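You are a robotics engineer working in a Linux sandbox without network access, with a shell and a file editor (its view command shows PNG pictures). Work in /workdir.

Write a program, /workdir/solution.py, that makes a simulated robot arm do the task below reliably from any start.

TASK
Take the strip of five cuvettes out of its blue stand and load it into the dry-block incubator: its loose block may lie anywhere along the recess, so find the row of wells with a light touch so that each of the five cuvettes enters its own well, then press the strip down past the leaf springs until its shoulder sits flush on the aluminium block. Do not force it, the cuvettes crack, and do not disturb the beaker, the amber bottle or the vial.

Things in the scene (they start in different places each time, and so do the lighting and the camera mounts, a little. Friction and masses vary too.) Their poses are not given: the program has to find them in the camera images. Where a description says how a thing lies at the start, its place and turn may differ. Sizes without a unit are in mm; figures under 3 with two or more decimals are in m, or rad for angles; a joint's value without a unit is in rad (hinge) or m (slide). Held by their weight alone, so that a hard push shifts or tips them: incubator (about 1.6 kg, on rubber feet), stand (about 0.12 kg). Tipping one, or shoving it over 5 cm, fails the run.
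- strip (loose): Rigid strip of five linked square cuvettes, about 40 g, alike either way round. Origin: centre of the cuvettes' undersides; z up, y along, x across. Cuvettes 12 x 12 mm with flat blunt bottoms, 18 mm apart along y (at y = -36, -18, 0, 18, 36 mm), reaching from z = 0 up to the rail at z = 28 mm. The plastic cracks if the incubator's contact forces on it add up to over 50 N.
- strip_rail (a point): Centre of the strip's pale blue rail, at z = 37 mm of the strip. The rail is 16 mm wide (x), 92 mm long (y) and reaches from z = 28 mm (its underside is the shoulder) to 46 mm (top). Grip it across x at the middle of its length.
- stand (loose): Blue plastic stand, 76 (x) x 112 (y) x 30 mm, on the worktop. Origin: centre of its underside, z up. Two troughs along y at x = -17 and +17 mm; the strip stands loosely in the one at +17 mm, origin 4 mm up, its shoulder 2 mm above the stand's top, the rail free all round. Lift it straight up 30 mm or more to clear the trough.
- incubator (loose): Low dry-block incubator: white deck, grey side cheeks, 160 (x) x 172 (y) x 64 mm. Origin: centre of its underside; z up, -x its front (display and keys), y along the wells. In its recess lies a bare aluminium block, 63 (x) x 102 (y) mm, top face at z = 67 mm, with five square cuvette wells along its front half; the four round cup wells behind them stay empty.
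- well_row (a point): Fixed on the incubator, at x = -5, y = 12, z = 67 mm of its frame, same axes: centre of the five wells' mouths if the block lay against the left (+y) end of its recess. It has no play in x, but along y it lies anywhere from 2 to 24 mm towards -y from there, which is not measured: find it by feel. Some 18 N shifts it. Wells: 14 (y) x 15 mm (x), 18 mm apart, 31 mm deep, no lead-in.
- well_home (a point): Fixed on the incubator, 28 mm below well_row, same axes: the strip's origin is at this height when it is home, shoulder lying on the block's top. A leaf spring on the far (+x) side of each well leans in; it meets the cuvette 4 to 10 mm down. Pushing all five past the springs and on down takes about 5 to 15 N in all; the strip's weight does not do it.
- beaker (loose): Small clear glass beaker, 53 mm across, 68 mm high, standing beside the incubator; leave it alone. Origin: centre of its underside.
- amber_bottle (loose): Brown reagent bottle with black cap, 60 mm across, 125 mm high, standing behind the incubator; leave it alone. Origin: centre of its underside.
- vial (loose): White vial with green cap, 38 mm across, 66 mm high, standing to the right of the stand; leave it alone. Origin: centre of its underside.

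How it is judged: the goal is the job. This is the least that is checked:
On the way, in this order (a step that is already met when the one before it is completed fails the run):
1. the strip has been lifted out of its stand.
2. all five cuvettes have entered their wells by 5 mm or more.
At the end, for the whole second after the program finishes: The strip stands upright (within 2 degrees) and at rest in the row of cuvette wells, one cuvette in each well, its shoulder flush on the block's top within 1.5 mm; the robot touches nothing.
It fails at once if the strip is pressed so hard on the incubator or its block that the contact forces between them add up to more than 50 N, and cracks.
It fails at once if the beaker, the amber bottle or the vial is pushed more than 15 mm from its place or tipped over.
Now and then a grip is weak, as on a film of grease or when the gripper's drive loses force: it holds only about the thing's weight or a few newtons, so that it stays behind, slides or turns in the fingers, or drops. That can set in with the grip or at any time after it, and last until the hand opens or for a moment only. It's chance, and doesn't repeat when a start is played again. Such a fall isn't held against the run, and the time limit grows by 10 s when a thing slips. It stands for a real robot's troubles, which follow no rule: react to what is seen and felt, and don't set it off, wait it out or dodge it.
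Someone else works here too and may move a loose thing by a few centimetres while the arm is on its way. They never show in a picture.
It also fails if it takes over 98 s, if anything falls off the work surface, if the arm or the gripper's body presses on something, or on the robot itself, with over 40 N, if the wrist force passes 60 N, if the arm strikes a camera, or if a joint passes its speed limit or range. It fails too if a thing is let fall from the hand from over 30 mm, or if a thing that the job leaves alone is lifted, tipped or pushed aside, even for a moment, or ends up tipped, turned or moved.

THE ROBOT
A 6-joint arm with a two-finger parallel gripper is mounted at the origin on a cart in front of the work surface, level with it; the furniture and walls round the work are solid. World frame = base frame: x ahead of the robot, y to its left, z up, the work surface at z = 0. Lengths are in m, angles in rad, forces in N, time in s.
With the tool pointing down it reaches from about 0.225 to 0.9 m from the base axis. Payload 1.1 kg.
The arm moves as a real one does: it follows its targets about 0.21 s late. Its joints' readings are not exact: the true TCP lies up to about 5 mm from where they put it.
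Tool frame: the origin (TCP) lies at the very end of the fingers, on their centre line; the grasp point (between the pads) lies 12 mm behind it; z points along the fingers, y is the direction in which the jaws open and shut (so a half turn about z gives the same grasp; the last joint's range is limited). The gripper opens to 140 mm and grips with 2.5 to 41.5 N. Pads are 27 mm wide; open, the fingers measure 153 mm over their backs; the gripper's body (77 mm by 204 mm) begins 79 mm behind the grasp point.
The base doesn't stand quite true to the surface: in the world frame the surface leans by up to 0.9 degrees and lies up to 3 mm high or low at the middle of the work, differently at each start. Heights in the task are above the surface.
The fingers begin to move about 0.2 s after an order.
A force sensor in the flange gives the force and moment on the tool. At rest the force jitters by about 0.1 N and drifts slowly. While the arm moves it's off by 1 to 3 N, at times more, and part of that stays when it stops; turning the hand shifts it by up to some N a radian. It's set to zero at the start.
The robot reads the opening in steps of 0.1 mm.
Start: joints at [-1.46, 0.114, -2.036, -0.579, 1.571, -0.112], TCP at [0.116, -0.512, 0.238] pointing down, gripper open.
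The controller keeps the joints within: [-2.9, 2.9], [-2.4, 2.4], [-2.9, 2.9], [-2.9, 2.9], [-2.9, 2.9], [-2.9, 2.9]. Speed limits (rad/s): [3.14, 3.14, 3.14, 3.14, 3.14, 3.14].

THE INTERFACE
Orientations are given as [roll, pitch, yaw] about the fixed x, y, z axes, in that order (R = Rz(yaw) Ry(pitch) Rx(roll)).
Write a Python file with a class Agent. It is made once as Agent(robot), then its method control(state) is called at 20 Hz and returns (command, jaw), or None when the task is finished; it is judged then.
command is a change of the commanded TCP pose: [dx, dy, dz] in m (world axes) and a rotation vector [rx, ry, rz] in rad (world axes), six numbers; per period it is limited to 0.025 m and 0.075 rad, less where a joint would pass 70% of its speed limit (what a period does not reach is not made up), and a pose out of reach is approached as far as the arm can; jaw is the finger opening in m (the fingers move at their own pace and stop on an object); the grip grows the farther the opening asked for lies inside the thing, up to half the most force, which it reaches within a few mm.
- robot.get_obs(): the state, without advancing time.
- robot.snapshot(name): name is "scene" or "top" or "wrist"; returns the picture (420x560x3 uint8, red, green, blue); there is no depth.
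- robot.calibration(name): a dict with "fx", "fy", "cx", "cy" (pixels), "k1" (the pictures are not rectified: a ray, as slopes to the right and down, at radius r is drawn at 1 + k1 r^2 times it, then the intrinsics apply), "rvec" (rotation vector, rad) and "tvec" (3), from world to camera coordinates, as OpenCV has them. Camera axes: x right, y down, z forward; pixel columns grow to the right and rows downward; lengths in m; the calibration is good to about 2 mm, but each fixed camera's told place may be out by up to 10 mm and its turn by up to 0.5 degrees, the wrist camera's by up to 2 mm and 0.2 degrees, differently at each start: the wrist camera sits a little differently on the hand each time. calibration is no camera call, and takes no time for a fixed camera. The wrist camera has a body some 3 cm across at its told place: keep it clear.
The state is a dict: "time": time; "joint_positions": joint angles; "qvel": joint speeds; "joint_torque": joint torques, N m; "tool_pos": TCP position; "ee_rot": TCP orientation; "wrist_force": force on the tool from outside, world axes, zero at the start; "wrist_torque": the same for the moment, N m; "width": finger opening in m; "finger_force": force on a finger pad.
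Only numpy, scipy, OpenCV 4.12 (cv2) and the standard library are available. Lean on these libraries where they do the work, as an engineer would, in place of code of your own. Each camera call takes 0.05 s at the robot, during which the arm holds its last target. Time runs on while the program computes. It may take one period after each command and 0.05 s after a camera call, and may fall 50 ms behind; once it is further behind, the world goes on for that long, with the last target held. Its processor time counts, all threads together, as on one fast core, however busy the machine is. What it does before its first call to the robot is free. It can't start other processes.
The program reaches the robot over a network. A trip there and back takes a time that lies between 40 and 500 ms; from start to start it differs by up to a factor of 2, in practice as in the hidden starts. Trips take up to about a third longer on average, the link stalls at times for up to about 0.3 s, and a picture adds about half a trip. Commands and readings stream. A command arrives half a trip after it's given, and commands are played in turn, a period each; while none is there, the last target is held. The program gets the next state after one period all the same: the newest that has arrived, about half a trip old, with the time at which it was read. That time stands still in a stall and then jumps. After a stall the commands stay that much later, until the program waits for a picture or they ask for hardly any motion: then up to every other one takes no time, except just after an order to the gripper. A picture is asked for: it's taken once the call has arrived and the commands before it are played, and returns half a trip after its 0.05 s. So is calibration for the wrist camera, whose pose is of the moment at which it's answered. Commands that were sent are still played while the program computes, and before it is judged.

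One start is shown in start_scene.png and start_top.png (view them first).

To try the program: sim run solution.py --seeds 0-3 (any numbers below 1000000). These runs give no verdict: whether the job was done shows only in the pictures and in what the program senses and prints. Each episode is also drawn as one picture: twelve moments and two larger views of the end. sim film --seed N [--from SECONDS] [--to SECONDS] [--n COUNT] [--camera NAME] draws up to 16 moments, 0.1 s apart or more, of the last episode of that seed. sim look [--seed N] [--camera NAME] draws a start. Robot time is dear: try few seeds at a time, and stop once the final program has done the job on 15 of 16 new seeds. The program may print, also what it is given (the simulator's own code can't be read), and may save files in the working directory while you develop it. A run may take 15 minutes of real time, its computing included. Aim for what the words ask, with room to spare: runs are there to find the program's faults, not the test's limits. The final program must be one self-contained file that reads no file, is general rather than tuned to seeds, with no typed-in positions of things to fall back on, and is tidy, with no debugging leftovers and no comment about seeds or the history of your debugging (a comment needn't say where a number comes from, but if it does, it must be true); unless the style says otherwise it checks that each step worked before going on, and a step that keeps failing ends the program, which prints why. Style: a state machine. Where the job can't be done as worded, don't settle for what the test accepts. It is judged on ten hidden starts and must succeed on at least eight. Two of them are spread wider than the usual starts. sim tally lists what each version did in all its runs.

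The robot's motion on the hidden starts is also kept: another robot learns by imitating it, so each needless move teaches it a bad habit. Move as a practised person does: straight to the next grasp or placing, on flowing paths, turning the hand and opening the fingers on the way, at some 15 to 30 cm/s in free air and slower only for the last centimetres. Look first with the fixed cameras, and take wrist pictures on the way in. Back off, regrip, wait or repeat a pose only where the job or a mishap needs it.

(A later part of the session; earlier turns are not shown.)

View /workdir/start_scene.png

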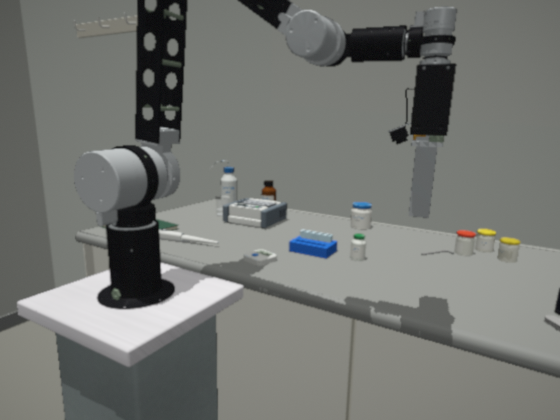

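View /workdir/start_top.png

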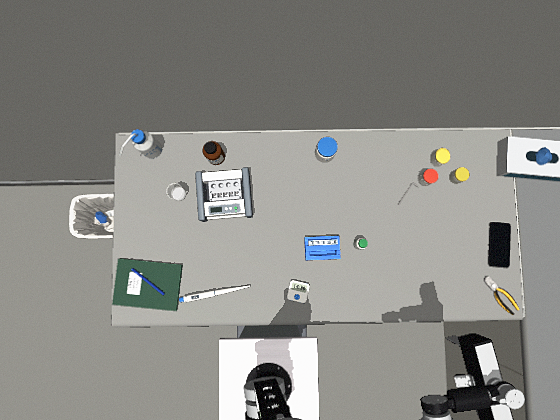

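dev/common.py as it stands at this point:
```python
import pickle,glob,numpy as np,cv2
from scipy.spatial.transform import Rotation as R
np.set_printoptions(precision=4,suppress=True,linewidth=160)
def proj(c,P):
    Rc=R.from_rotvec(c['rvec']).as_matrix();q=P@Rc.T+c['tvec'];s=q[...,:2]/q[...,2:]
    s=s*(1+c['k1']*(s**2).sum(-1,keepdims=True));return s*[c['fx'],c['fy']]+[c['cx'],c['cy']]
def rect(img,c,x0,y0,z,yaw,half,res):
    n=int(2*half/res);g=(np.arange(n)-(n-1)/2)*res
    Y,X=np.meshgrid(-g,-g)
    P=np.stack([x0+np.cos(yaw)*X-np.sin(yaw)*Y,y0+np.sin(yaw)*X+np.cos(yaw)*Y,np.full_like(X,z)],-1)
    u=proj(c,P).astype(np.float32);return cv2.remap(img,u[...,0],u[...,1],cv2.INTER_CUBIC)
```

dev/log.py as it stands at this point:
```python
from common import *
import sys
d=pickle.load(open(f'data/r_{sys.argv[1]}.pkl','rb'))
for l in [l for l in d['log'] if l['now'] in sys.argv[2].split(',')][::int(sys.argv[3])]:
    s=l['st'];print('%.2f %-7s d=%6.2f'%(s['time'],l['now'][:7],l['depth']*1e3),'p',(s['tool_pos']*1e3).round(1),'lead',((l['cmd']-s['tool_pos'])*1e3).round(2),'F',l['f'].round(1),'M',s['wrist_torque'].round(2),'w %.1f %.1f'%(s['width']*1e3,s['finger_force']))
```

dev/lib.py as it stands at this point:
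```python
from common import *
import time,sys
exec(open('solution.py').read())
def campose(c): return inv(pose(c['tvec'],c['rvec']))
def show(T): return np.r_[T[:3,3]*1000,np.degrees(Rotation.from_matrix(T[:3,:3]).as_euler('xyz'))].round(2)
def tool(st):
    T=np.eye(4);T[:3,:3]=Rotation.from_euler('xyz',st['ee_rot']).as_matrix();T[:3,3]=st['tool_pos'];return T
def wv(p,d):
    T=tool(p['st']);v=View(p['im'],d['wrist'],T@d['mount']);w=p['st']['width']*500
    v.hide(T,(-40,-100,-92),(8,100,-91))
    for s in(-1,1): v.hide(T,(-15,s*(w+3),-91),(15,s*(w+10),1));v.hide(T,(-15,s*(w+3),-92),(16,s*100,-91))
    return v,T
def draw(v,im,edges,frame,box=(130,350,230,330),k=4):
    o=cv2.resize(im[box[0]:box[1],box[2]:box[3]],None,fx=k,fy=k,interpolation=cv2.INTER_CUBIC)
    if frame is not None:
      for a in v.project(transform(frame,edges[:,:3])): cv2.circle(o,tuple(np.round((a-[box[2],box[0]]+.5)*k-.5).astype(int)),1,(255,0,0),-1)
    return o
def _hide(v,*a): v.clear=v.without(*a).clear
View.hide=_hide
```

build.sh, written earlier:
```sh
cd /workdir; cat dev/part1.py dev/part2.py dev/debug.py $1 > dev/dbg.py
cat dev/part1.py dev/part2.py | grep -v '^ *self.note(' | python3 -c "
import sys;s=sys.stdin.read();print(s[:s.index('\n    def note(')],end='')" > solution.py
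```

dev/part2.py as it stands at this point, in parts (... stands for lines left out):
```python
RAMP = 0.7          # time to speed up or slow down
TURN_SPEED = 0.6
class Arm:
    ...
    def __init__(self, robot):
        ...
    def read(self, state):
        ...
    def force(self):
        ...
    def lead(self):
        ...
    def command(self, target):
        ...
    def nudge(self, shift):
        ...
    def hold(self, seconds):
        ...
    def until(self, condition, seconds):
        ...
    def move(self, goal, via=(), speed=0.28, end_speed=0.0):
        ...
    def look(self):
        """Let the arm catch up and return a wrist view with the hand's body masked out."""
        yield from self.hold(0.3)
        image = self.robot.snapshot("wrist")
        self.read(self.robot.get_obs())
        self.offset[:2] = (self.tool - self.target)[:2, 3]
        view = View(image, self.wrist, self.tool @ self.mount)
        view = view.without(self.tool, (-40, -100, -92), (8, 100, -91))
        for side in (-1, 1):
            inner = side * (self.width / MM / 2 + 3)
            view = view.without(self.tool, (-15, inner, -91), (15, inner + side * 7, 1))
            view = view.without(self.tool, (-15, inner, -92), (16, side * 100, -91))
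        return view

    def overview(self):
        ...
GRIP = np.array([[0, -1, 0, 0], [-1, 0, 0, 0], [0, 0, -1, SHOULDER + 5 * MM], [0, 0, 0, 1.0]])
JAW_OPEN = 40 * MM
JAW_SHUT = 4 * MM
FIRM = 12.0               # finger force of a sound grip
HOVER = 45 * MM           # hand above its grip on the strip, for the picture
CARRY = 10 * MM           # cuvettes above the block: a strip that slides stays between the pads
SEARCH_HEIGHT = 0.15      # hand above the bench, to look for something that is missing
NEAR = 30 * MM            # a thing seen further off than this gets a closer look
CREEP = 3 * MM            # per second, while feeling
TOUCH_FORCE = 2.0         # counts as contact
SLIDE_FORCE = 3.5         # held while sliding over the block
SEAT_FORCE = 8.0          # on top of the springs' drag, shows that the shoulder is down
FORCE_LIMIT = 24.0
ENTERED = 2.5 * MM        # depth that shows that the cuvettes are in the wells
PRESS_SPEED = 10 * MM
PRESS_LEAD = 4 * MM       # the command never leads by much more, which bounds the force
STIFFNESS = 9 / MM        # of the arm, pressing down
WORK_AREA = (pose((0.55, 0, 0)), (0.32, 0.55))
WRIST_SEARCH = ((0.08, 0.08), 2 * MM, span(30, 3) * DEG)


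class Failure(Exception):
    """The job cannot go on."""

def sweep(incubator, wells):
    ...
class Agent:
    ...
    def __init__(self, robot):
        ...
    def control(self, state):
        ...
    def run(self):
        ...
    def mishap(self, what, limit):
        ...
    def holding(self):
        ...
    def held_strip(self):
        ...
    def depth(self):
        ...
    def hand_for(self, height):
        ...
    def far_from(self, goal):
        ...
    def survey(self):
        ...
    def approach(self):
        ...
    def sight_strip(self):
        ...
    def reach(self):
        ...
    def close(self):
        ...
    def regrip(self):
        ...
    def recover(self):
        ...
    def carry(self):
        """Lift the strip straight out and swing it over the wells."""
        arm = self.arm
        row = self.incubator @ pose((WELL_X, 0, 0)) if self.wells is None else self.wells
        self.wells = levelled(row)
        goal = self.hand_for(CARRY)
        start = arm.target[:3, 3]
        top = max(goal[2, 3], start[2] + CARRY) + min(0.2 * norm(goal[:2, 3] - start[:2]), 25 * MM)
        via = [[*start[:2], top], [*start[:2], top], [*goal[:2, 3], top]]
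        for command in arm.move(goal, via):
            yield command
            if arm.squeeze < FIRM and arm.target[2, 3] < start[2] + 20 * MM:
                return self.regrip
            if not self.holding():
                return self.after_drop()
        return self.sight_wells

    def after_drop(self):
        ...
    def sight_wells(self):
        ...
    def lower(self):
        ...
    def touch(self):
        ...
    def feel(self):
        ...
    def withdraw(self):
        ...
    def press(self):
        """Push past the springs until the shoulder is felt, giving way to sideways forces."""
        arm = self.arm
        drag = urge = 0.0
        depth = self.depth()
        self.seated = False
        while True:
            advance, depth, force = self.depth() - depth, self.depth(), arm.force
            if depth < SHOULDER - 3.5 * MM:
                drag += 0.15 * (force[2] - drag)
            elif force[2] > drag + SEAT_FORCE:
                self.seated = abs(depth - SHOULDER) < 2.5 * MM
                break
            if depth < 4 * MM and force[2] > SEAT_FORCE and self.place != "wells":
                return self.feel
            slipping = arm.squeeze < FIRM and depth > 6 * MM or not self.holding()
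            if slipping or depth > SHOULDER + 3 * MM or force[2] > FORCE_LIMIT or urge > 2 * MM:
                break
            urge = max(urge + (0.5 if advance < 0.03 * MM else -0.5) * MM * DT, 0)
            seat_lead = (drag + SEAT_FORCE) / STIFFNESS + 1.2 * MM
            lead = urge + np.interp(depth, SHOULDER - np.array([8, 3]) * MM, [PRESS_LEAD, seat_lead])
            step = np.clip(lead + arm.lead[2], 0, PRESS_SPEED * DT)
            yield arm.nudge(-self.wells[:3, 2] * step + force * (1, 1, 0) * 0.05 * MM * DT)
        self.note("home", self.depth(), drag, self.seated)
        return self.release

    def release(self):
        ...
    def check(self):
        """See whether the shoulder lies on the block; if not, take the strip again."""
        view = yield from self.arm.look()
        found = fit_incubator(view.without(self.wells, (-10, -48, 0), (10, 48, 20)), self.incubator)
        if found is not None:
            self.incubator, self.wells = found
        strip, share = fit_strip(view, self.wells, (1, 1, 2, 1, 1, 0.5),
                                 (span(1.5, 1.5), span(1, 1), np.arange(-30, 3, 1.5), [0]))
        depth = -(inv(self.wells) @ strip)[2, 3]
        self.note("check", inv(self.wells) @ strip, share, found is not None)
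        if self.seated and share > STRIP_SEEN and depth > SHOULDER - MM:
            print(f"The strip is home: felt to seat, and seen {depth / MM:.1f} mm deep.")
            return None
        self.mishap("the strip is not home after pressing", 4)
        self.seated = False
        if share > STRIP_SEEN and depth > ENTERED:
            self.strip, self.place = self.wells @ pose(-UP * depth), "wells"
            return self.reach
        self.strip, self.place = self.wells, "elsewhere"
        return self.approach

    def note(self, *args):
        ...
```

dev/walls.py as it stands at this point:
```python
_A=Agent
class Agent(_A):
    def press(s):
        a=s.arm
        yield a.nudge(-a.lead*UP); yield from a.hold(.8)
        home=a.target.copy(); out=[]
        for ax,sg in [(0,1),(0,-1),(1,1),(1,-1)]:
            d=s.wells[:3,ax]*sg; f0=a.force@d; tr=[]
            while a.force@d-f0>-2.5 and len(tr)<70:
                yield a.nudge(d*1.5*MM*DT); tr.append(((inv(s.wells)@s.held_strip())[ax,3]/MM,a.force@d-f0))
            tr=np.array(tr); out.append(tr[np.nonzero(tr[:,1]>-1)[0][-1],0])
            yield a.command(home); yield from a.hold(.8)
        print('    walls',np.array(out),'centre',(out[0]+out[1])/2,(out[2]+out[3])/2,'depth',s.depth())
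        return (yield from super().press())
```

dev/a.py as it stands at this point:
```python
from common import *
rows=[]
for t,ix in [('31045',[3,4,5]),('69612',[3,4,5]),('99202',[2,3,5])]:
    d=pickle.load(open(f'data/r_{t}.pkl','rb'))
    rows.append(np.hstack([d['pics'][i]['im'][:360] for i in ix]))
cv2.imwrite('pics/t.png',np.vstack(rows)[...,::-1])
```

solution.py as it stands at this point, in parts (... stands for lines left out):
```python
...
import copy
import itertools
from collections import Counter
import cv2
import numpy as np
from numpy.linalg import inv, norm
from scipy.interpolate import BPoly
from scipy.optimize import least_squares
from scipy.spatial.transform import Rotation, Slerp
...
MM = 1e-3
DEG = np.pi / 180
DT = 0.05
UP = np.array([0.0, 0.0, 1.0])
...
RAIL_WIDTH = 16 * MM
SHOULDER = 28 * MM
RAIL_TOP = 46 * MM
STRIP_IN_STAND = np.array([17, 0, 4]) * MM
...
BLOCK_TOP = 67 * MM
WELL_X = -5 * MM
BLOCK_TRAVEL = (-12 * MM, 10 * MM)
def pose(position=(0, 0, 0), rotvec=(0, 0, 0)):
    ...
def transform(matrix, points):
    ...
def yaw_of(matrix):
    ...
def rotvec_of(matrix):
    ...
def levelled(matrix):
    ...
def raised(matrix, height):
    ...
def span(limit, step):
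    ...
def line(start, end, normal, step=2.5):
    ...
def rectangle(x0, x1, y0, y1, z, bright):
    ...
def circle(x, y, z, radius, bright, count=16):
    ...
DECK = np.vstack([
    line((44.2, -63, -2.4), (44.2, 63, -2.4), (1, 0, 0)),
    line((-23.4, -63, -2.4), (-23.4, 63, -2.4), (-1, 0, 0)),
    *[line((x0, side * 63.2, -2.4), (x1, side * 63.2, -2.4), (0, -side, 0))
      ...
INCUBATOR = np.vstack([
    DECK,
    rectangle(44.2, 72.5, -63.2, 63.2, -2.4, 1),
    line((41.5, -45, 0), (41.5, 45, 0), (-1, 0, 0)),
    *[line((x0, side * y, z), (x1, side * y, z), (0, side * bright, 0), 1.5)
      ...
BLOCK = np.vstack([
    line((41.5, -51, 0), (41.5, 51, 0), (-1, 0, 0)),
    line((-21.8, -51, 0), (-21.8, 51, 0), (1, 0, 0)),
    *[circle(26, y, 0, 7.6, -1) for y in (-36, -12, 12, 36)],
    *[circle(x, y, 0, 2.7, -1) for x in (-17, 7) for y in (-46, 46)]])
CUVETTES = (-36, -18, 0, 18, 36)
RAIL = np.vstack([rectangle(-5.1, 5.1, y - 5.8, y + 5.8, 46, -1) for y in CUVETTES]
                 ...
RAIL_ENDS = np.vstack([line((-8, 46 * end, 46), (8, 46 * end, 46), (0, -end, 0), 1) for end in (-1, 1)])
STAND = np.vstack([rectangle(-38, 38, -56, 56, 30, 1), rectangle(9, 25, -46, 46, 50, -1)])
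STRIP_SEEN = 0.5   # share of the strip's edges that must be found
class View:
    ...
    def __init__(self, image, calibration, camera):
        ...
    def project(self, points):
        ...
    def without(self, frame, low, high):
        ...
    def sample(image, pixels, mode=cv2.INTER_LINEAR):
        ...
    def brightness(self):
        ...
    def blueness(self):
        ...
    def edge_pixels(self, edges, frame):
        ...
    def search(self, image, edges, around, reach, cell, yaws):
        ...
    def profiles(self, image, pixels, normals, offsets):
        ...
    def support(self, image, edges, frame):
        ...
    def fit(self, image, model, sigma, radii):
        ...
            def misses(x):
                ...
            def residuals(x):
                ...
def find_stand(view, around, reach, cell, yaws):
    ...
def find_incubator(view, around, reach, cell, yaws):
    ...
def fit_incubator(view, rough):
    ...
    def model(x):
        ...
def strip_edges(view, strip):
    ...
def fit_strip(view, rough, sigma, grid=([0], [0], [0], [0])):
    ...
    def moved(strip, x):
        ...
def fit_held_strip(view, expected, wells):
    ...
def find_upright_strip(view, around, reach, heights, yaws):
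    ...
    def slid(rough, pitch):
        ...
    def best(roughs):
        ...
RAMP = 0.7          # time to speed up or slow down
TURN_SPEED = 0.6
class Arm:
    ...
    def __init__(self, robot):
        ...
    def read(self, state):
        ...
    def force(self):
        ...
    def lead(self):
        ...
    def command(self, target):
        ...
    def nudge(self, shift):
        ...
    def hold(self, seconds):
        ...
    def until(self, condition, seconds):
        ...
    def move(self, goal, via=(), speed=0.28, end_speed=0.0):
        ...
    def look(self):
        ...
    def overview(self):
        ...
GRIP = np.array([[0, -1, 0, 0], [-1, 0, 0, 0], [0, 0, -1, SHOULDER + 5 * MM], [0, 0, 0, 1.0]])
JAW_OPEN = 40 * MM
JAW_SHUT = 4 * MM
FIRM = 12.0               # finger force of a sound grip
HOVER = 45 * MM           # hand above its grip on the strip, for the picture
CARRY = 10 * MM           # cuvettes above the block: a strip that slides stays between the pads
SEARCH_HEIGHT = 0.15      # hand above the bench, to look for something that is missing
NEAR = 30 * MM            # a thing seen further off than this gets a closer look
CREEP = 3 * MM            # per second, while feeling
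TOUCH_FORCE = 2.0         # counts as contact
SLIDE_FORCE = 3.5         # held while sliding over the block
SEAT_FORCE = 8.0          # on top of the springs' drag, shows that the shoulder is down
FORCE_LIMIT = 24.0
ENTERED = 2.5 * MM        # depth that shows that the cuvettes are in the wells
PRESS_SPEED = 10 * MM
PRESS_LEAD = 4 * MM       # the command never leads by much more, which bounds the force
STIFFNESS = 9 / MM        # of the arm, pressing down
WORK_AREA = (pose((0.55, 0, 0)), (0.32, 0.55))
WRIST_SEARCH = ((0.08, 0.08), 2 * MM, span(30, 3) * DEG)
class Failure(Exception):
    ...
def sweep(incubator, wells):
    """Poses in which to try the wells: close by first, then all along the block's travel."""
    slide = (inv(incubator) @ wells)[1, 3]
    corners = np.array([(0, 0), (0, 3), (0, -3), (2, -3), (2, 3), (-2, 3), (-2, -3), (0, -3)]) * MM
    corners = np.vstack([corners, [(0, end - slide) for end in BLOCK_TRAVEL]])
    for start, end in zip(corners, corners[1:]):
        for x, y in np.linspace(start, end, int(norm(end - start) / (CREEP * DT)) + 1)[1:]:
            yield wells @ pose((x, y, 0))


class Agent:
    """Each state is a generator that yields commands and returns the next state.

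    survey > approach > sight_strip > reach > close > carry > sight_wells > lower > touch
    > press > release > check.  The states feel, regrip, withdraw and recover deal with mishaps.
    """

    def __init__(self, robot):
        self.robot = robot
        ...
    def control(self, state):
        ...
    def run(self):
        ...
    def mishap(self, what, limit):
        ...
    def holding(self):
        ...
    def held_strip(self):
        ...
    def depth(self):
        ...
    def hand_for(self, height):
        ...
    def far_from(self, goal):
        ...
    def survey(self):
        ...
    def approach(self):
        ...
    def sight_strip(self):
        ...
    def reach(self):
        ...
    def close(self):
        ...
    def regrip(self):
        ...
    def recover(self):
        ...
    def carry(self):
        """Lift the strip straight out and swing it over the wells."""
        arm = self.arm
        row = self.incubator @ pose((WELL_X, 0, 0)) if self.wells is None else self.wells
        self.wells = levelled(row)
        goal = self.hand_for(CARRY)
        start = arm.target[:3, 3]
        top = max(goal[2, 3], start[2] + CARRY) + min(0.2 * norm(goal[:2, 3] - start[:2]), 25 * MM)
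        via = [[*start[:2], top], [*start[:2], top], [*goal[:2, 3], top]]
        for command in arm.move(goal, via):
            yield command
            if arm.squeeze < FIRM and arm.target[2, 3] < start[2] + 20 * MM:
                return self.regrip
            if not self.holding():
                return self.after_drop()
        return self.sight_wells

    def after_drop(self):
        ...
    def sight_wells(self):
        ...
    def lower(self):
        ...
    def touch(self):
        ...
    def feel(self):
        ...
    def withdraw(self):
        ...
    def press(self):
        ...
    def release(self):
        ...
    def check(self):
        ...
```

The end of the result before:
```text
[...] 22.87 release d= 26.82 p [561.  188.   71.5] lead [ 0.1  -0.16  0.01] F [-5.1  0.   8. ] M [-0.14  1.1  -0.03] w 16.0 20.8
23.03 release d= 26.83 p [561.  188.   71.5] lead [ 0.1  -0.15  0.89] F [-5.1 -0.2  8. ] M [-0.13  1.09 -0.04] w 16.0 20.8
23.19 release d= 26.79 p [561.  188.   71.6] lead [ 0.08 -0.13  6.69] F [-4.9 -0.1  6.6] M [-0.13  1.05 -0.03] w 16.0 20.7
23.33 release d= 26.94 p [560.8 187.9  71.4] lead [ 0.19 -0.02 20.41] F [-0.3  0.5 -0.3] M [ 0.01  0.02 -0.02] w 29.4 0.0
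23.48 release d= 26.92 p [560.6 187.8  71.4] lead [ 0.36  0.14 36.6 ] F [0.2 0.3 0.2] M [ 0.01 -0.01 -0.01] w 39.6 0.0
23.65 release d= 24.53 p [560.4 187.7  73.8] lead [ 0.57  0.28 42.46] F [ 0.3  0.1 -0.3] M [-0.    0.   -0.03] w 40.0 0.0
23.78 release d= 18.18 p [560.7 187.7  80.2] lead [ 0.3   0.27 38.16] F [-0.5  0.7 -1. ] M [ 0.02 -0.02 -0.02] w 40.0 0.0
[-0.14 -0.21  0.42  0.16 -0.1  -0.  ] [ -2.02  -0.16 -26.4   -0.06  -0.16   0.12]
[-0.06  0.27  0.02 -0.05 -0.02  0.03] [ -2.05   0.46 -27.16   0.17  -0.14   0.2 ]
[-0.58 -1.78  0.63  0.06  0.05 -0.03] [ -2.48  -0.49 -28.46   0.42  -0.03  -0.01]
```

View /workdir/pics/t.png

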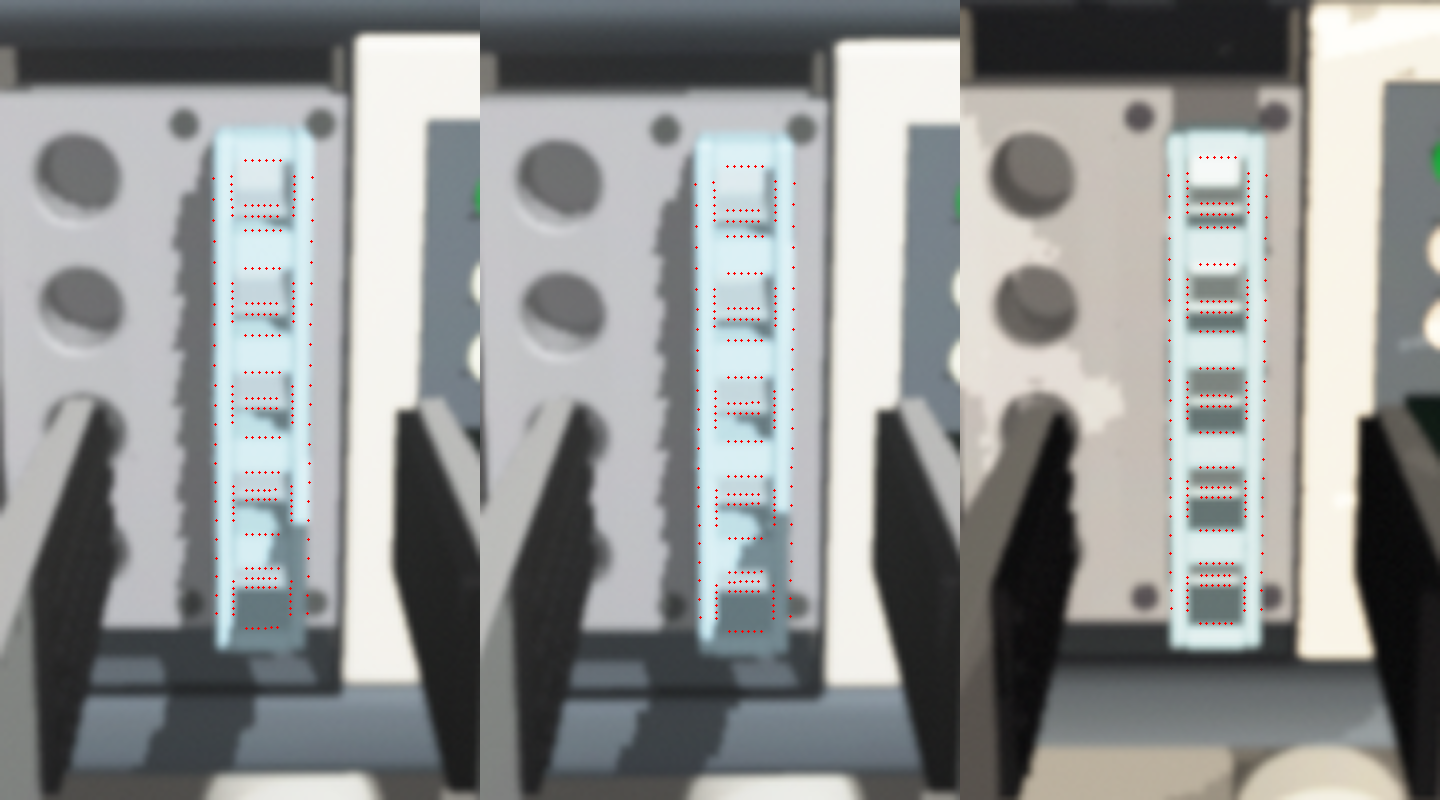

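```bash
cd /workdir; cat > dev/t9.py <<'E'
from common import *
for fn in sorted(glob.glob('data/r_*')):
    d=pickle.load(open(fn,'rb'));L=d['log']
    ps=[p for p in d['pics'] if p['state']=='sight_wells']
    if not ps: continue
    p=ps[0];t=p['st']['time'];i=next((i for i,l in enumerate(L) if l['st']['time']>t+1e-6),None)
    if i is None or i+7>=len(L):continue
    print(fn,'dt %.2f'%(t-L[i-1]['st']['time']),'pre',((L[i-1]['st']['tool_pos']-p['st']['tool_pos'])*1e3).round(1),[((L[i+k]['st']['tool_pos']-p['st']['tool_pos'])*1e3).round(2).tolist() for k in (0,3,6)])
E
python3 dev/t9.py; python3 dev/log.py 93627 carry,sight_wells,lower,touch 1 | sed -n '38,82p' | cut -c1-100
```

```text
data/r_13411.pkl dt 0.57 pre [ 0.3 -8.7  5.4] [[-0.04, 0.15, -0.08], [-0.06, 0.25, -0.12], [-0.07, 0.27, -0.15]]
data/r_20363.pkl dt 0.38 pre [-1.3 -2.3  1.5] [[0.01, 0.2, -0.14], [0.01, 0.32, -0.23], [0.02, 0.38, -0.27]]
data/r_21958.pkl dt 0.57 pre [ 3.4 -8.   5.3] [[-0.08, 0.15, -0.07], [-0.13, 0.22, -0.12], [-0.14, 0.25, -0.13]]
data/r_31045.pkl dt 0.57 pre [-3.2 -8.9  5.2] [[0.02, 0.17, -0.08], [0.02, 0.26, -0.13], [0.02, 0.29, -0.17]]
data/r_32214.pkl dt 0.40 pre [ 0.4 -4.7  3. ] [[-0.06, 0.25, -0.11], [-0.13, 0.43, -0.2], [-0.13, 0.5, -0.22]]
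data/r_35938.pkl dt 0.57 pre [-1.7 -8.8  4.4] [[-0.04, 0.32, -0.15], [-0.04, 0.34, -0.15], [-0.04, 0.34, -0.17]]
data/r_39234.pkl dt 0.43 pre [ 1.8 -3.4  3.1] [[-0.11, 0.14, -0.1], [-0.17, 0.24, -0.17], [-0.21, 0.28, -0.2]]
data/r_44325.pkl dt 0.38 pre [-0.8 -3.4  1.3] [[0.01, 0.25, -0.12], [-0.0, 0.4, -0.18], [-0.0, 0.45, -0.2]]
data/r_47127.pkl dt 0.42 pre [-1.7 -6.5  3.4] [[0.02, 0.29, -0.14], [0.02, 0.47, -0.23], [0.03, 0.54, -0.27]]
data/r_69612.pkl dt 0.40 pre [-0.7 -3.9  1.7] [[-0.02, 0.12, -0.07], [-0.04, 0.32, -0.18], [-0.06, 0.43, -0.2]]
data/r_69921.pkl dt 0.54 pre [-5.2 -7.3  4.4] [[0.08, 0.17, -0.11], [0.13, 0.26, -0.16], [0.15, 0.29, -0.17]]
data/r_72035.pkl dt 0.41 pre [-2.  -3.2  2.2] [[0.06, 0.2, -0.13], [0.05, 0.32, -0.26], [0.07, 0.36, -0.28]]
data/r_83849.pkl dt 0.46 pre [  3.8 -14.9   7.8] [[-0.11, 0.35, -0.14], [-0.2, 0.55, -0.25], [-0.23, 0.66, -0.29]]
data/r_91319.pkl dt 0.33 pre [-1.1 -1.9  1. ] [[0.02, 0.22, -0.17], [0.03, 0.35, -0.25], [0.04, 0.39, -0.3]]
data/r_93627.pkl dt 0.36 pre [-0.1 -9.4  5.1] [[0.08, 0.39, -0.12], [0.06, 0.65, -0.26], [0.04, 0.81, -0.34]]
data/r_99202.pkl dt 0.42 pre [-0.4 -3.7  2.7] [[-0.08, 0.27, -0.16], [-0.14, 0.4, -0.26], [-0.15, 0.46, -0.27]]
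7.55 carry   d=-30.39 p [490.   -4.1 133.7] lead [ -5.66 147.55 -11.31] F [ 0.7 -2.6 -1. ] M [-0.06 
7.59 carry   d=-30.21 p [489.7   3.4 133.5] lead [ -5.67 147.46 -12.67] F [ 1.4 -2.8 -1.2] M [-0.04 
7.65 carry   d=-30.20 p [489.5  15.8 133.5] lead [ -5.62 140.92 -14.24] F [ 2.1 -2.4 -1. ] M [-0.   
7.70 carry   d=-30.12 p [489.1  27.7 133.4] lead [ -5.43 133.36 -15.76] F [ 1.2 -2.2 -1. ] M [ 0.01 
7.75 carry   d=-29.50 p [488.3  40.3 132.8] lead [ -4.73 123.6  -16.7 ] F [ 0.8 -2.1 -1.4] M [-0.01 
7.81 carry   d=-28.55 p [487.4  55.4 131.8] lead [ -3.89 109.85 -17.16] F [ 0.4 -1.9 -0.9] M [ 0.01 
7.85 carry   d=-27.90 p [487.   66.4 131.2] lead [ -3.48  99.3  -17.48] F [-0.7 -2.5 -1.2] M [ 0.   
7.89 carry   d=-27.21 p [486.7  77.3 130.5] lead [ -3.14  88.42 -17.17] F [-1.  -3.6 -1.2] M [ 0.01 
7.95 carry   d=-26.12 p [486.2  92.3 129.4] lead [ -2.65  73.45 -16.12] F [ 0.4 -2.  -0.9] M [ 0.02 
8.01 sight_w d=-24.84 p [485.7 106.5 128.1] lead [ -2.12  59.23 -14.84] F [ 0.9 -2.3 -0.8] M [ 0.05 
8.05 sight_w d=-23.81 p [485.3 116.  127.1] lead [ -1.72  49.75 -13.81] F [ 1.3 -1.6 -1.7] M [ 0.03 
8.11 sight_w d=-22.27 p [484.7 128.  125.6] lead [ -1.18  37.7  -12.27] F [ 0.3 -2.1 -0.9] M [ 0.05 
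8.16 sight_w d=-20.83 p [484.3 137.  124.1] lead [ -0.74  28.7  -10.83] F [ 0.8 -2.5 -0.6] M [ 0.07 
8.21 sight_w d=-19.33 p [483.9 144.7 122.6] lead [-0.33 21.05 -9.33] F [ 0.2 -1.5 -1.2] M [ 0.05  0.
8.25 sight_w d=-18.04 p [483.6 150.  121.3] lead [-0.04 15.75 -8.04] F [ 0.3 -1.9 -0.2] M [ 0.07 -0.
8.31 lower   d=-13.17 p [483.4 155.7 119.5] lead [ 0.12  9.44 -6.28] F [ 0.4 -2.  -0.2] M [ 0.06  0.
8.79 lower   d=-13.04 p [483.6 165.5 114.3] lead [-0.18 -0.25 -1.18] F [ 0.3 -2.1 -0.5] M [-0.    0.
8.86 lower   d=-12.98 p [483.6 165.6 114.2] lead [-0.4  -0.09 -1.57] F [ 0.3 -2.1 -0.7] M [ 0.02  0.
8.89 lower   d=-12.95 p [483.6 165.7 114.2] lead [-0.78  0.38 -2.45] F [ 0.4 -2.2 -0.7] M [ 0.02  0.
8.96 lower   d=-12.91 p [483.6 165.8 114.1] lead [-1.28  0.96 -3.94] F [ 0.3 -2.4 -0.7] M [ 0.03  0.
9.00 lower   d=-12.88 p [483.6 165.8 114.1] lead [-1.74  1.52 -6.29] F [ 0.3 -2.3 -0.7] M [ 0.01  0.
9.06 lower   d=-12.85 p [483.6 165.9 114.1] lead [-1.86  1.66 -8.02] F [ 0.2 -2.3 -0.6] M [ 0.01  0.
9.11 lower   d=-12.83 p [483.6 165.9 114.1] lead [-1.89  1.63 -9.16] F [ 0.4 -2.1 -0.4] M [ 0.    0.
9.16 lower   d=-12.79 p [483.6 166.1 114. ] lead [-1.95  1.52 -9.79] F [ 0.1 -2.2 -0.7] M [ 0.01  0.
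9.20 lower   d=-12.68 p [483.7 166.2 113.9] lead [ -2.     1.34 -10.01] F [ 0.3 -2.4 -0.5] M [ 0.01 
9.26 lower   d=-12.39 p [483.9 166.7 113.6] lead [-2.2   0.91 -9.89] F [ 0.8 -2.6 -0.5] M [ 0.01  0.
9.30 touch   d=-11.90 p [484.  167.1 113.1] lead [-2.31  0.49 -9.55] F [ 0.4 -2.6  0.2] M [ 0.01  0.
9.34 touch   d=-10.94 p [483.8 167.5 112.2] lead [-2.15  0.09 -8.74] F [ 0.2 -1.8 -0.3] M [ 0.02 -0.
9.40 touch   d= -9.02 p [483.2 167.9 110.3] lead [-1.52 -0.3  -6.97] F [ 0.2 -1.2 -0.2] M [ 0.01  0.
9.45 touch   d= -7.33 p [482.6 168.1 108.6] lead [-0.94 -0.52 -5.43] F [ 0.4 -1.  -0.2] M [ 0.01  0.
9.50 touch   d= -5.91 p [482.2 168.2 107.1] lead [-0.51 -0.66 -4.16] F [-0.3 -0.5 -0.3] M [ 0.02  0.
9.56 touch   d= -4.74 p [481.9 168.3 106. ] lead [-0.23 -0.75 -3.14] F [-0.1 -0.1  0.1] M [ 0.01  0.
9.60 touch   d= -4.21 p [481.8 168.4 105.4] lead [-0.15 -0.79 -2.76] F [-0.2 -0.1 -0. ] M [ 0.01 -0.
9.65 touch   d= -3.80 p [481.8 168.4 105. ] lead [-0.14 -0.86 -2.5 ] F [-0.2 -0.4  0.1] M [ 0.01  0.
9.70 touch   d= -3.54 p [481.8 168.4 104.8] lead [-0.16 -0.91 -2.39] F [-0.1 -0.   0. ] M [ 0.01  0.
9.76 touch   d= -3.30 p [481.8 168.4 104.5] lead [-0.17 -0.96 -2.3 ] F [-0.   0.   0.1] M [ 0.01 -0.
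9.80 touch   d= -3.16 p [481.9 168.4 104.4] lead [-0.18 -1.   -2.31] F [ 0.1 -0.2  0.1] M [-0.  -0. 
9.85 touch   d= -2.99 p [481.8 168.4 104.2] lead [-0.17 -1.03 -2.29] F [ 0. -0.  0.] M [-0.   -0.01 
9.90 touch   d= -2.82 p [481.8 168.4 104.1] lead [-0.17 -1.07 -2.27] F [-0.1 -0.3  0.1] M [ 0.01  0.
9.96 touch   d= -2.60 p [481.8 168.4 103.8] lead [-0.14 -1.09 -2.2 ] F [-0.1 -0.1  0. ] M [ 0.02 -0.
10.00 touch   d= -2.45 p [481.8 168.4 103.7] lead [-0.13 -1.13 -2.2 ] F [ 0.2  0.1 -0.2] M [ 0.03  0
10.04 touch   d= -2.30 p [481.8 168.4 103.5] lead [-0.12 -1.14 -2.2 ] F [ 0.2  0.1 -0.5] M [ 0.05  0
10.11 touch   d= -2.08 p [481.7 168.4 103.3] lead [-0.09 -1.18 -2.13] F [ 0.6  0.2 -0.3] M [ 0.   -0
10.15 touch   d= -1.93 p [481.7 168.4 103.2] lead [-0.06 -1.2  -2.13] F [ 0.5  0.3 -0.2] M [ 0.    0
10.21 touch   d= -1.75 p [481.7 168.4 103. ] lead [-0.04 -1.23 -2.1 ] F [ 0.7  0.1 -0. ] M [ 0.01 -0
```

```bash
cd /workdir; python3 - <<'E'
s=open('dev/part2.py').read()
def rep(a,b):
    global s
    assert s.count(a)==1,a
    s=s.replace(a,b)
rep('''        yield from self.hold(0.3)
        image = self.robot.snapshot("wrist")
        self.read(self.robot.get_obs())
        self.offset[:2] = (self.tool - self.target)[:2, 3]
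        view = View(image, self.wrist, self.tool @ self.mount)
''','''        yield from self.until(lambda: norm(self.lead) < 4 * MM and norm(self.lead[:2]) < 2 * MM, 1.0)
        before = self.tool[:3, 3]
        image = self.robot.snapshot("wrist")
        self.read(self.robot.get_obs())
        self.offset[:2] = (self.tool - self.target)[:2, 3]
        # The picture is a little older than the reading that follows it, and the arm still settles.
        camera = pose(0.15 * (before - self.tool[:3, 3])) @ self.tool @ self.mount
        view = View(image, self.wrist, camera)
''')
rep("via = [[*start[:2], top], [*start[:2], top], [*goal[:2, 3], top]]","via = [[*start[:2], top]] * 2 + [[*goal[:2, 3], top]] * 2")
rep("PRESS_LEAD = 4 * MM       # the command never leads by much more, which bounds the force\nSTIFFNESS = 9 / MM        # of the arm, pressing down\n",
"COMPLIANCE = 0.37 * MM    # of the arm pressing down, per newton and per square metre of reach\nSAG = 0.9 * MM            # lead that the arm needs before it pushes at all\n")
rep('''        drag = urge = 0.0
''','''        give = COMPLIANCE * norm(arm.tool[:2, 3]) ** 2
        drag = urge = 0.0
''')
rep('''            seat_lead = (drag + SEAT_FORCE) / STIFFNESS + 1.2 * MM
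            lead = urge + np.interp(depth, SHOULDER - np.array([8, 3]) * MM, [PRESS_LEAD, seat_lead])
            step = np.clip(lead + arm.lead[2], 0, PRESS_SPEED * DT)
''','''            # Readings come late, so the force is bounded by how far the command may lead.
            most = np.interp(depth, SHOULDER - np.array([6, 2]) * MM, [FORCE_LIMIT, drag + SEAT_FORCE])
            step = np.clip(SAG + most * give + urge + arm.lead[2], 0, PRESS_SPEED * DT)
''')
rep("(0.5 if advance < 0.03 * MM else -0.5)","(0.8 if advance < 0.03 * MM else -0.8)")
rep("FORCE_LIMIT = 24.0","FORCE_LIMIT = 25.0")
rep("depth > SHOULDER - MM:","depth > SHOULDER - 2.5 * MM:")
open('dev/part2.py','w').write(s)
s=open('dev/walls.py').read()
rep("yield a.command(home); yield from a.hold(.8)","yield a.command(home); yield from a.hold(.8)")
rep("f0=a.force@d;","f0=F0@d;");rep("home=a.target.copy();","home=a.target.copy(); F0=a.force.copy();")
rep("[(0,1),(0,-1),(1,1),(1,-1)]","[(1,1),(1,-1)]")
rep("while a.force@d-f0>-2.5 and len(tr)<70","while (a.force@d-f0>-2.5 or len(tr)<12) and len(tr)<70")
rep("tr[np.nonzero(tr[:,1]>-1)[0][-1],0]","tr[max([0,*np.nonzero(tr[:,1]>-1)[0]]),0]")
rep(",(out[2]+out[3])/2","")
open('dev/walls.py','w').write(s)
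E
sh dev/build.sh dev/walls.py; sim run dev/dbg.py --seeds 23,25,27 | grep -v -E 'in hand|drawn'; python3 dev/t9.py | grep -E '93627|13411|83849'
```

```text
seed 23: ran (25.92 s, 0.53 s of it while the program computed)
  peaks (forces smoothed over 0.04 s; joint_speed as a share of its limit): {'wrist_N': 15.57, 'joint_speed': 0.3}
  printed:
    0.00 approach
    3.30 sight_strip
        strip [ 496.67 -212.7     6.52    0.28   -0.      8.62] stand
    3.93 reach
    5.05 close
    5.61 carry
    7.89 sight_wells
        wells [481.31 166.5   67.37   0.1   -0.04 -13.29] [-2.53 -2.28 -2.16]
        held [ 0.18 -0.09 -0.15  0.2   0.   -0.06]
    8.77 lower
    9.40 touch
    11.74 press
        walls [ 0.92 -1.15] centre -0.11881832363708211 depth 0.00187374483235013
        home 0.0288 1.8662 True
    22.65 release
    23.90 check
        check [ -1.96   0.86 -29.38   0.44  -0.06  -0.  ] 0.7876 True
    The strip is home: felt to seat, and seen 29.4 mm deep.
    tag 93627
seed 25: ran (35.66 s, 0.53 s of it while the program computed)
  peaks (forces smoothed over 0.04 s; joint_speed as a share of its limit): {'wrist_N': 17.03, 'joint_speed': 0.31}
  printed:
    0.00 approach
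    3.75 sight_strip
        strip [ 480.81 -125.6     2.92    0.03    0.    -15.04] stand
    4.77 reach
    5.95 close
    6.70 carry
    8.66 sight_wells
        wells [451.5  140.13  66.1   -0.18   0.31  -4.51] [0.99 0.24 0.12]
        held [ 2.12 -0.21  0.27 -0.04  0.    0.01]
    9.66 lower
    10.40 touch
        contact 0.001
    12.50 feel
        sunk 0.0003 False [451.45 140.02  66.11  -0.18   0.31  -4.51]
    16.45 touch
    17.05 press
        walls [ 1.43 -0.7 ] centre 0.3660801772817218 depth 0.001669820689953
        home 0.0284 2.2259 True
    31.96 release
    33.17 check
        check [ -1.33   0.16 -28.94  -0.12   0.05   0.27] 0.8982 True
    The strip is home: felt to seat, and seen 28.9 mm deep.
    tag 13411
seed 27: ran (28.52 s, 0.53 s of it while the program computed)
  peaks (forces smoothed over 0.04 s; joint_speed as a share of its limit): {'wrist_N': 12.91, 'joint_speed': 0.25}
  printed:
    0.00 approach
    3.77 sight_strip
        strip [ 611.77 -248.73    1.54    0.26    0.     -8.02] stand
    4.78 reach
    5.96 close
    6.61 carry
    8.81 sight_wells
        wells [545.77 100.61  67.51   0.58  -0.04  -6.04] [ 2.81 -2.67  2.88]
        held [-1.    0.53 -0.54  0.83 -0.    0.09]
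    9.82 lower
    10.47 touch
    12.92 press
        walls [ 1.62 -0.46] centre 0.5814723499191765 depth 0.0017764243857419232
        home 0.0283 1.1469 True
    25.01 release
    26.21 check
        check [ -1.79   0.45 -28.41   0.56  -0.07   0.11] 0.8053 True
    The strip is home: felt to seat, and seen 28.4 mm deep.
    tag 83849
3 run
data/r_13411.pkl dt 0.58 pre [ 0.4 -1.8  2.4] [[-0.06, 0.06, -0.08], [-0.07, 0.08, -0.1], [-0.08, 0.09, -0.12]]
data/r_83849.pkl dt 0.46 pre [ 0.1 -1.5  1.1] [[-0.04, 0.1, -0.06], [-0.08, 0.16, -0.12], [-0.08, 0.17, -0.13]]
data/r_93627.pkl dt 0.37 pre [-0.3 -1.4  1.2] [[-0.05, 0.14, -0.13], [-0.09, 0.24, -0.21], [-0.07, 0.27, -0.24]]
```

```bash
cd /workdir; python3 dev/log.py 13411 touch,feel 4 | cut -c1-140 | sed -n '5,36p'
cat > dev/t10.py <<'E'
from lib import *
o=[]
for fn in sorted(glob.glob('data/r_*')):
    d=pickle.load(open(fn,'rb'))
    a=[p for p in d['pics'] if p['state']=='sight_wells'];b=[p for p in d['pics'] if p['state'] in('check','release')]
    if not a or not b: continue
    p=a[-1];v,T=wv(p,d);S=T@p['in_hand'];v2=v.without(S,(-12,-50,-5),(12,50,47))
    i,w=fit_incubator(v2,find_incubator(v2,p['inc'],*WRIST_SEARCH));h=fit_held_strip(v,S,w)
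    L=[l for l in d['log'] if l['now']=='press' and 17e-3<l['depth']<23e-3]
    L0=[l for l in d['log'] if l['now']=='touch']
    if not L: continue
    f=np.mean([l['f'] for l in L],0)@w[:3,:3]
    x=(inv(w)@tool(L[len(L)//2]['st'])@inv(T)@h)[0,3]*1e3
    print(fn,'Fx %.1f x %.2f'%(f[0],x),'held',show(inv(S)@h)[0],'wells tilt',show(w)[3:5],'reach',round(norm(T[:2,3]),2))
    if '13411' in fn: o+=[draw(v,p['im'],strip_edges(v,h),h,(110,350,150,400)),draw(v,p['im'],np.vstack([DECK,BLOCK+(0,(inv(i)@w)[1,3],0,0,0,0)]),i,(110,350,150,400))]
cv2.imwrite('pics/t.png',np.hstack(o)[...,::-1])
E
python3 dev/t10.py
```

View /workdir/pics/t.png

```text
11.17 touch   d= -2.67 p [449.7 140.8 102.5] lead [ 0.05 -0.22 -2.72] F [0.  0.2 0.4] M [-0.03 -0.02 -0.01] w 16.1 20.5
11.40 touch   d= -1.90 p [449.6 140.7 101.8] lead [ 0.09 -0.19 -2.55] F [0.1 0.1 0.3] M [-0.01 -0.   -0.01] w 16.1 20.5
11.60 touch   d= -1.28 p [449.6 140.7 101.1] lead [ 0.09 -0.15 -2.53] F [ 0.3 -0.   0.2] M [-0.02  0.    0.01] w 16.1 20.5
11.80 touch   d= -0.67 p [449.6 140.6 100.5] lead [ 0.1  -0.13 -2.52] F [ 0.7 -0.   0.3] M [ 0.    0.01 -0.  ] w 16.1 20.5
12.00 touch   d= -0.07 p [449.6 140.6  99.9] lead [ 0.11 -0.12 -2.52] F [ 0.4 -0.2 -0. ] M [-0.02 -0.   -0.01] w 16.1 20.5
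12.19 touch   d=  0.50 p [449.7 140.6  99.4] lead [ 0.1  -0.1  -2.55] F [ 0.3 -0.  -0.5] M [-0.02  0.01  0.01] w 16.1 20.5
12.40 touch   d=  0.94 p [449.9 140.6  98.9] lead [-0.14 -0.13 -2.71] F [ 0.1 -0.6  0.8] M [0.   0.05 0.01] w 16.1 20.5
12.59 feel    d=  1.25 p [450.2 140.6  98.6] lead [-0.48 -0.13 -0.78] F [ 1.2 -0.6  0.2] M [ 0.   -0.22  0.  ] w 16.1 20.4
12.80 feel    d=  2.06 p [450.1 140.6  97.8] lead [-0.42 -0.08  0.03] F [ 2.3 -0.4  0.3] M [-0.01 -0.43  0.02] w 16.1 20.4
13.00 feel    d=  2.39 p [450.1 140.6  97.5] lead [-0.37 -0.06  0.36] F [ 2.7 -0.7 -0.1] M [-0.03 -0.55  0.02] w 16.1 20.4
13.20 feel    d=  1.82 p [449.8 140.4  98.1] lead [-0.06  0.41 -0.27] F [ 4.1 -0.5 -1.2] M [-0.04 -0.92  0.05] w 16.0 20.4
13.40 feel    d=  1.47 p [449.7 140.4  98.4] lead [ 0.13  1.03 -0.74] F [ 4.3 -0.8 -1.4] M [-0.02 -0.93  0.04] w 16.0 20.4
13.60 feel    d=  1.40 p [449.6 140.4  98.5] lead [ 0.28  1.62 -0.92] F [ 3.9 -0.7 -1.1] M [-0.08 -0.85  0.04] w 16.0 20.4
13.78 feel    d=  1.39 p [449.6 140.4  98.5] lead [ 0.32  2.21 -1.04] F [ 3.9 -0.9 -1.1] M [-0.13 -0.86  0.03] w 16.0 20.4
14.00 feel    d=  1.28 p [449.7 140.7  98.6] lead [ 0.28  2.45 -1.26] F [ 2.6 -1.  -0.9] M [-0.19 -0.67  0.04] w 16.0 20.5
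14.20 feel    d=  1.30 p [449.8 141.8  98.6] lead [ 0.19  1.36 -1.34] F [ 2.8 -0.6 -0.7] M [-0.19 -0.67  0.03] w 16.0 20.5
14.40 feel    d=  1.62 p [449.8 142.2  98.2] lead [ 0.08  0.35 -1.1 ] F [ 2.7 -2.8  0.3] M [-0.63 -0.63  0.04] w 16.0 20.5
14.61 feel    d=  1.89 p [449.8 142.4  98. ] lead [ 0.03 -0.45 -0.9 ] F [ 2.2 -4.7  0.8] M [-1.1  -0.64  0.07] w 16.0 20.5
14.79 feel    d=  1.94 p [449.8 142.5  97.9] lead [-0.03 -1.07 -0.9 ] F [ 2.3 -4.7  1.3] M [-1.16 -0.63  0.05] w 16.0 20.5
15.00 feel    d=  1.94 p [449.8 142.5  97.9] lead [-0.09 -1.67 -0.96] F [ 2.1 -4.7  0.8] M [-1.16 -0.57  0.06] w 16.0 20.5
15.17 feel    d=  1.93 p [449.9 142.5  97.9] lead [-0.15 -2.28 -1.04] F [ 1.9 -4.5  0.3] M [-1.14 -0.52  0.07] w 16.0 20.5
15.39 feel    d=  2.01 p [449.8 142.3  97.9] lead [-0.17 -2.68 -1.04] F [ 2.1 -2.5 -0. ] M [-0.67 -0.55  0.06] w 16.0 20.5
15.60 feel    d=  2.10 p [449.8 142.   97.8] lead [-0.2  -2.94 -1.05] F [ 2.5 -0.3 -0.4] M [-0.05 -0.63  0.01] w 16.0 20.5
15.81 feel    d=  2.32 p [449.7 141.   97.5] lead [-0.03 -0.62 -0.9 ] F [ 2.7  0.4 -0.4] M [ 0.09 -0.7   0.  ] w 16.0 20.5
15.97 feel    d=  2.51 p [449.6 140.1  97.4] lead [ 0.04  0.31 -0.71] F [ 3.4  0.5 -1. ] M [ 0.08 -0.74  0.02] w 16.0 20.5
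16.19 feel    d=  2.45 p [449.5 139.7  97.4] lead [ 0.12  0.67 -0.77] F [ 3.9  3.3 -1.7] M [ 0.65 -0.85 -0.01] w 16.0 20.4
16.40 feel    d=  2.43 p [449.6 139.7  97.5] lead [ 0.12  0.69 -0.8 ] F [ 3.6  3.2 -1.7] M [ 0.66 -0.83  0.01] w 16.0 20.5
16.60 touch   d=  2.43 p [449.5 139.8  97.4] lead [ 0.22  0.74 -1.39] F [ 3.3  2.  -1. ] M [ 0.41 -0.7   0.05] w 16.0 20.5
16.79 touch   d=  2.43 p [449.4 139.9  97.4] lead [ 0.29  0.76 -1.99] F [ 3.6  0.9 -1.1] M [ 0.22 -0.82  0.06] w 16.0 20.5
17.00 touch   d=  2.47 p [449.5 140.   97.4] lead [ 0.24  0.71 -2.55] F [ 2.9  0.1 -0.7] M [-0.03 -0.64  0.06] w 16.0 20.5
data/r_13411.pkl Fx -1.1 x -0.06 held 2.03 wells tilt [-0.18  0.3 ] reach 0.48
data/r_20363.pkl Fx -4.7 x -0.62 held 0.53 wells tilt [0.16 0.28] reach 0.61
data/r_21958.pkl Fx -4.5 x -0.60 held 1.11 wells tilt [0.12 0.05] reach 0.51
data/r_31045.pkl Fx 0.0 x -0.06 held 1.86 wells tilt [0.17 0.38] reach 0.61
data/r_32214.pkl Fx -5.7 x -1.19 held 0.2 wells tilt [0.01 0.25] reach 0.58
data/r_35938.pkl Fx -5.1 x -1.36 held 0.37 wells tilt [-0.17  0.11] reach 0.59
data/r_39234.pkl Fx -5.5 x 1.01 held 2.05 wells tilt [0.28 0.28] reach 0.51
data/r_44325.pkl Fx -5.3 x -1.13 held -0.02 wells tilt [ 0.17 -0.18] reach 0.66
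data/r_47127.pkl Fx -4.0 x -0.49 held 0.48 wells tilt [-0.23  0.4 ] reach 0.61
data/r_69921.pkl Fx -4.3 x -0.45 held 2.03 wells tilt [0.52 0.05] reach 0.64
data/r_72035.pkl Fx -5.1 x -1.51 held 0.02 wells tilt [0.78 0.1 ] reach 0.59
data/r_83849.pkl Fx -4.9 x -1.49 held -1.02 wells tilt [ 0.61 -0.03] reach 0.55
data/r_91319.pkl Fx -5.2 x -1.59 held -0.23 wells tilt [0.52 0.28] reach 0.62
data/r_93627.pkl Fx -5.2 x -1.23 held 0.18 wells tilt [ 0.09 -0.04] reach 0.51
data/r_99202.pkl Fx -5.1 x -1.04 held -0.79 wells tilt [0.2  0.48] reach 0.67
```

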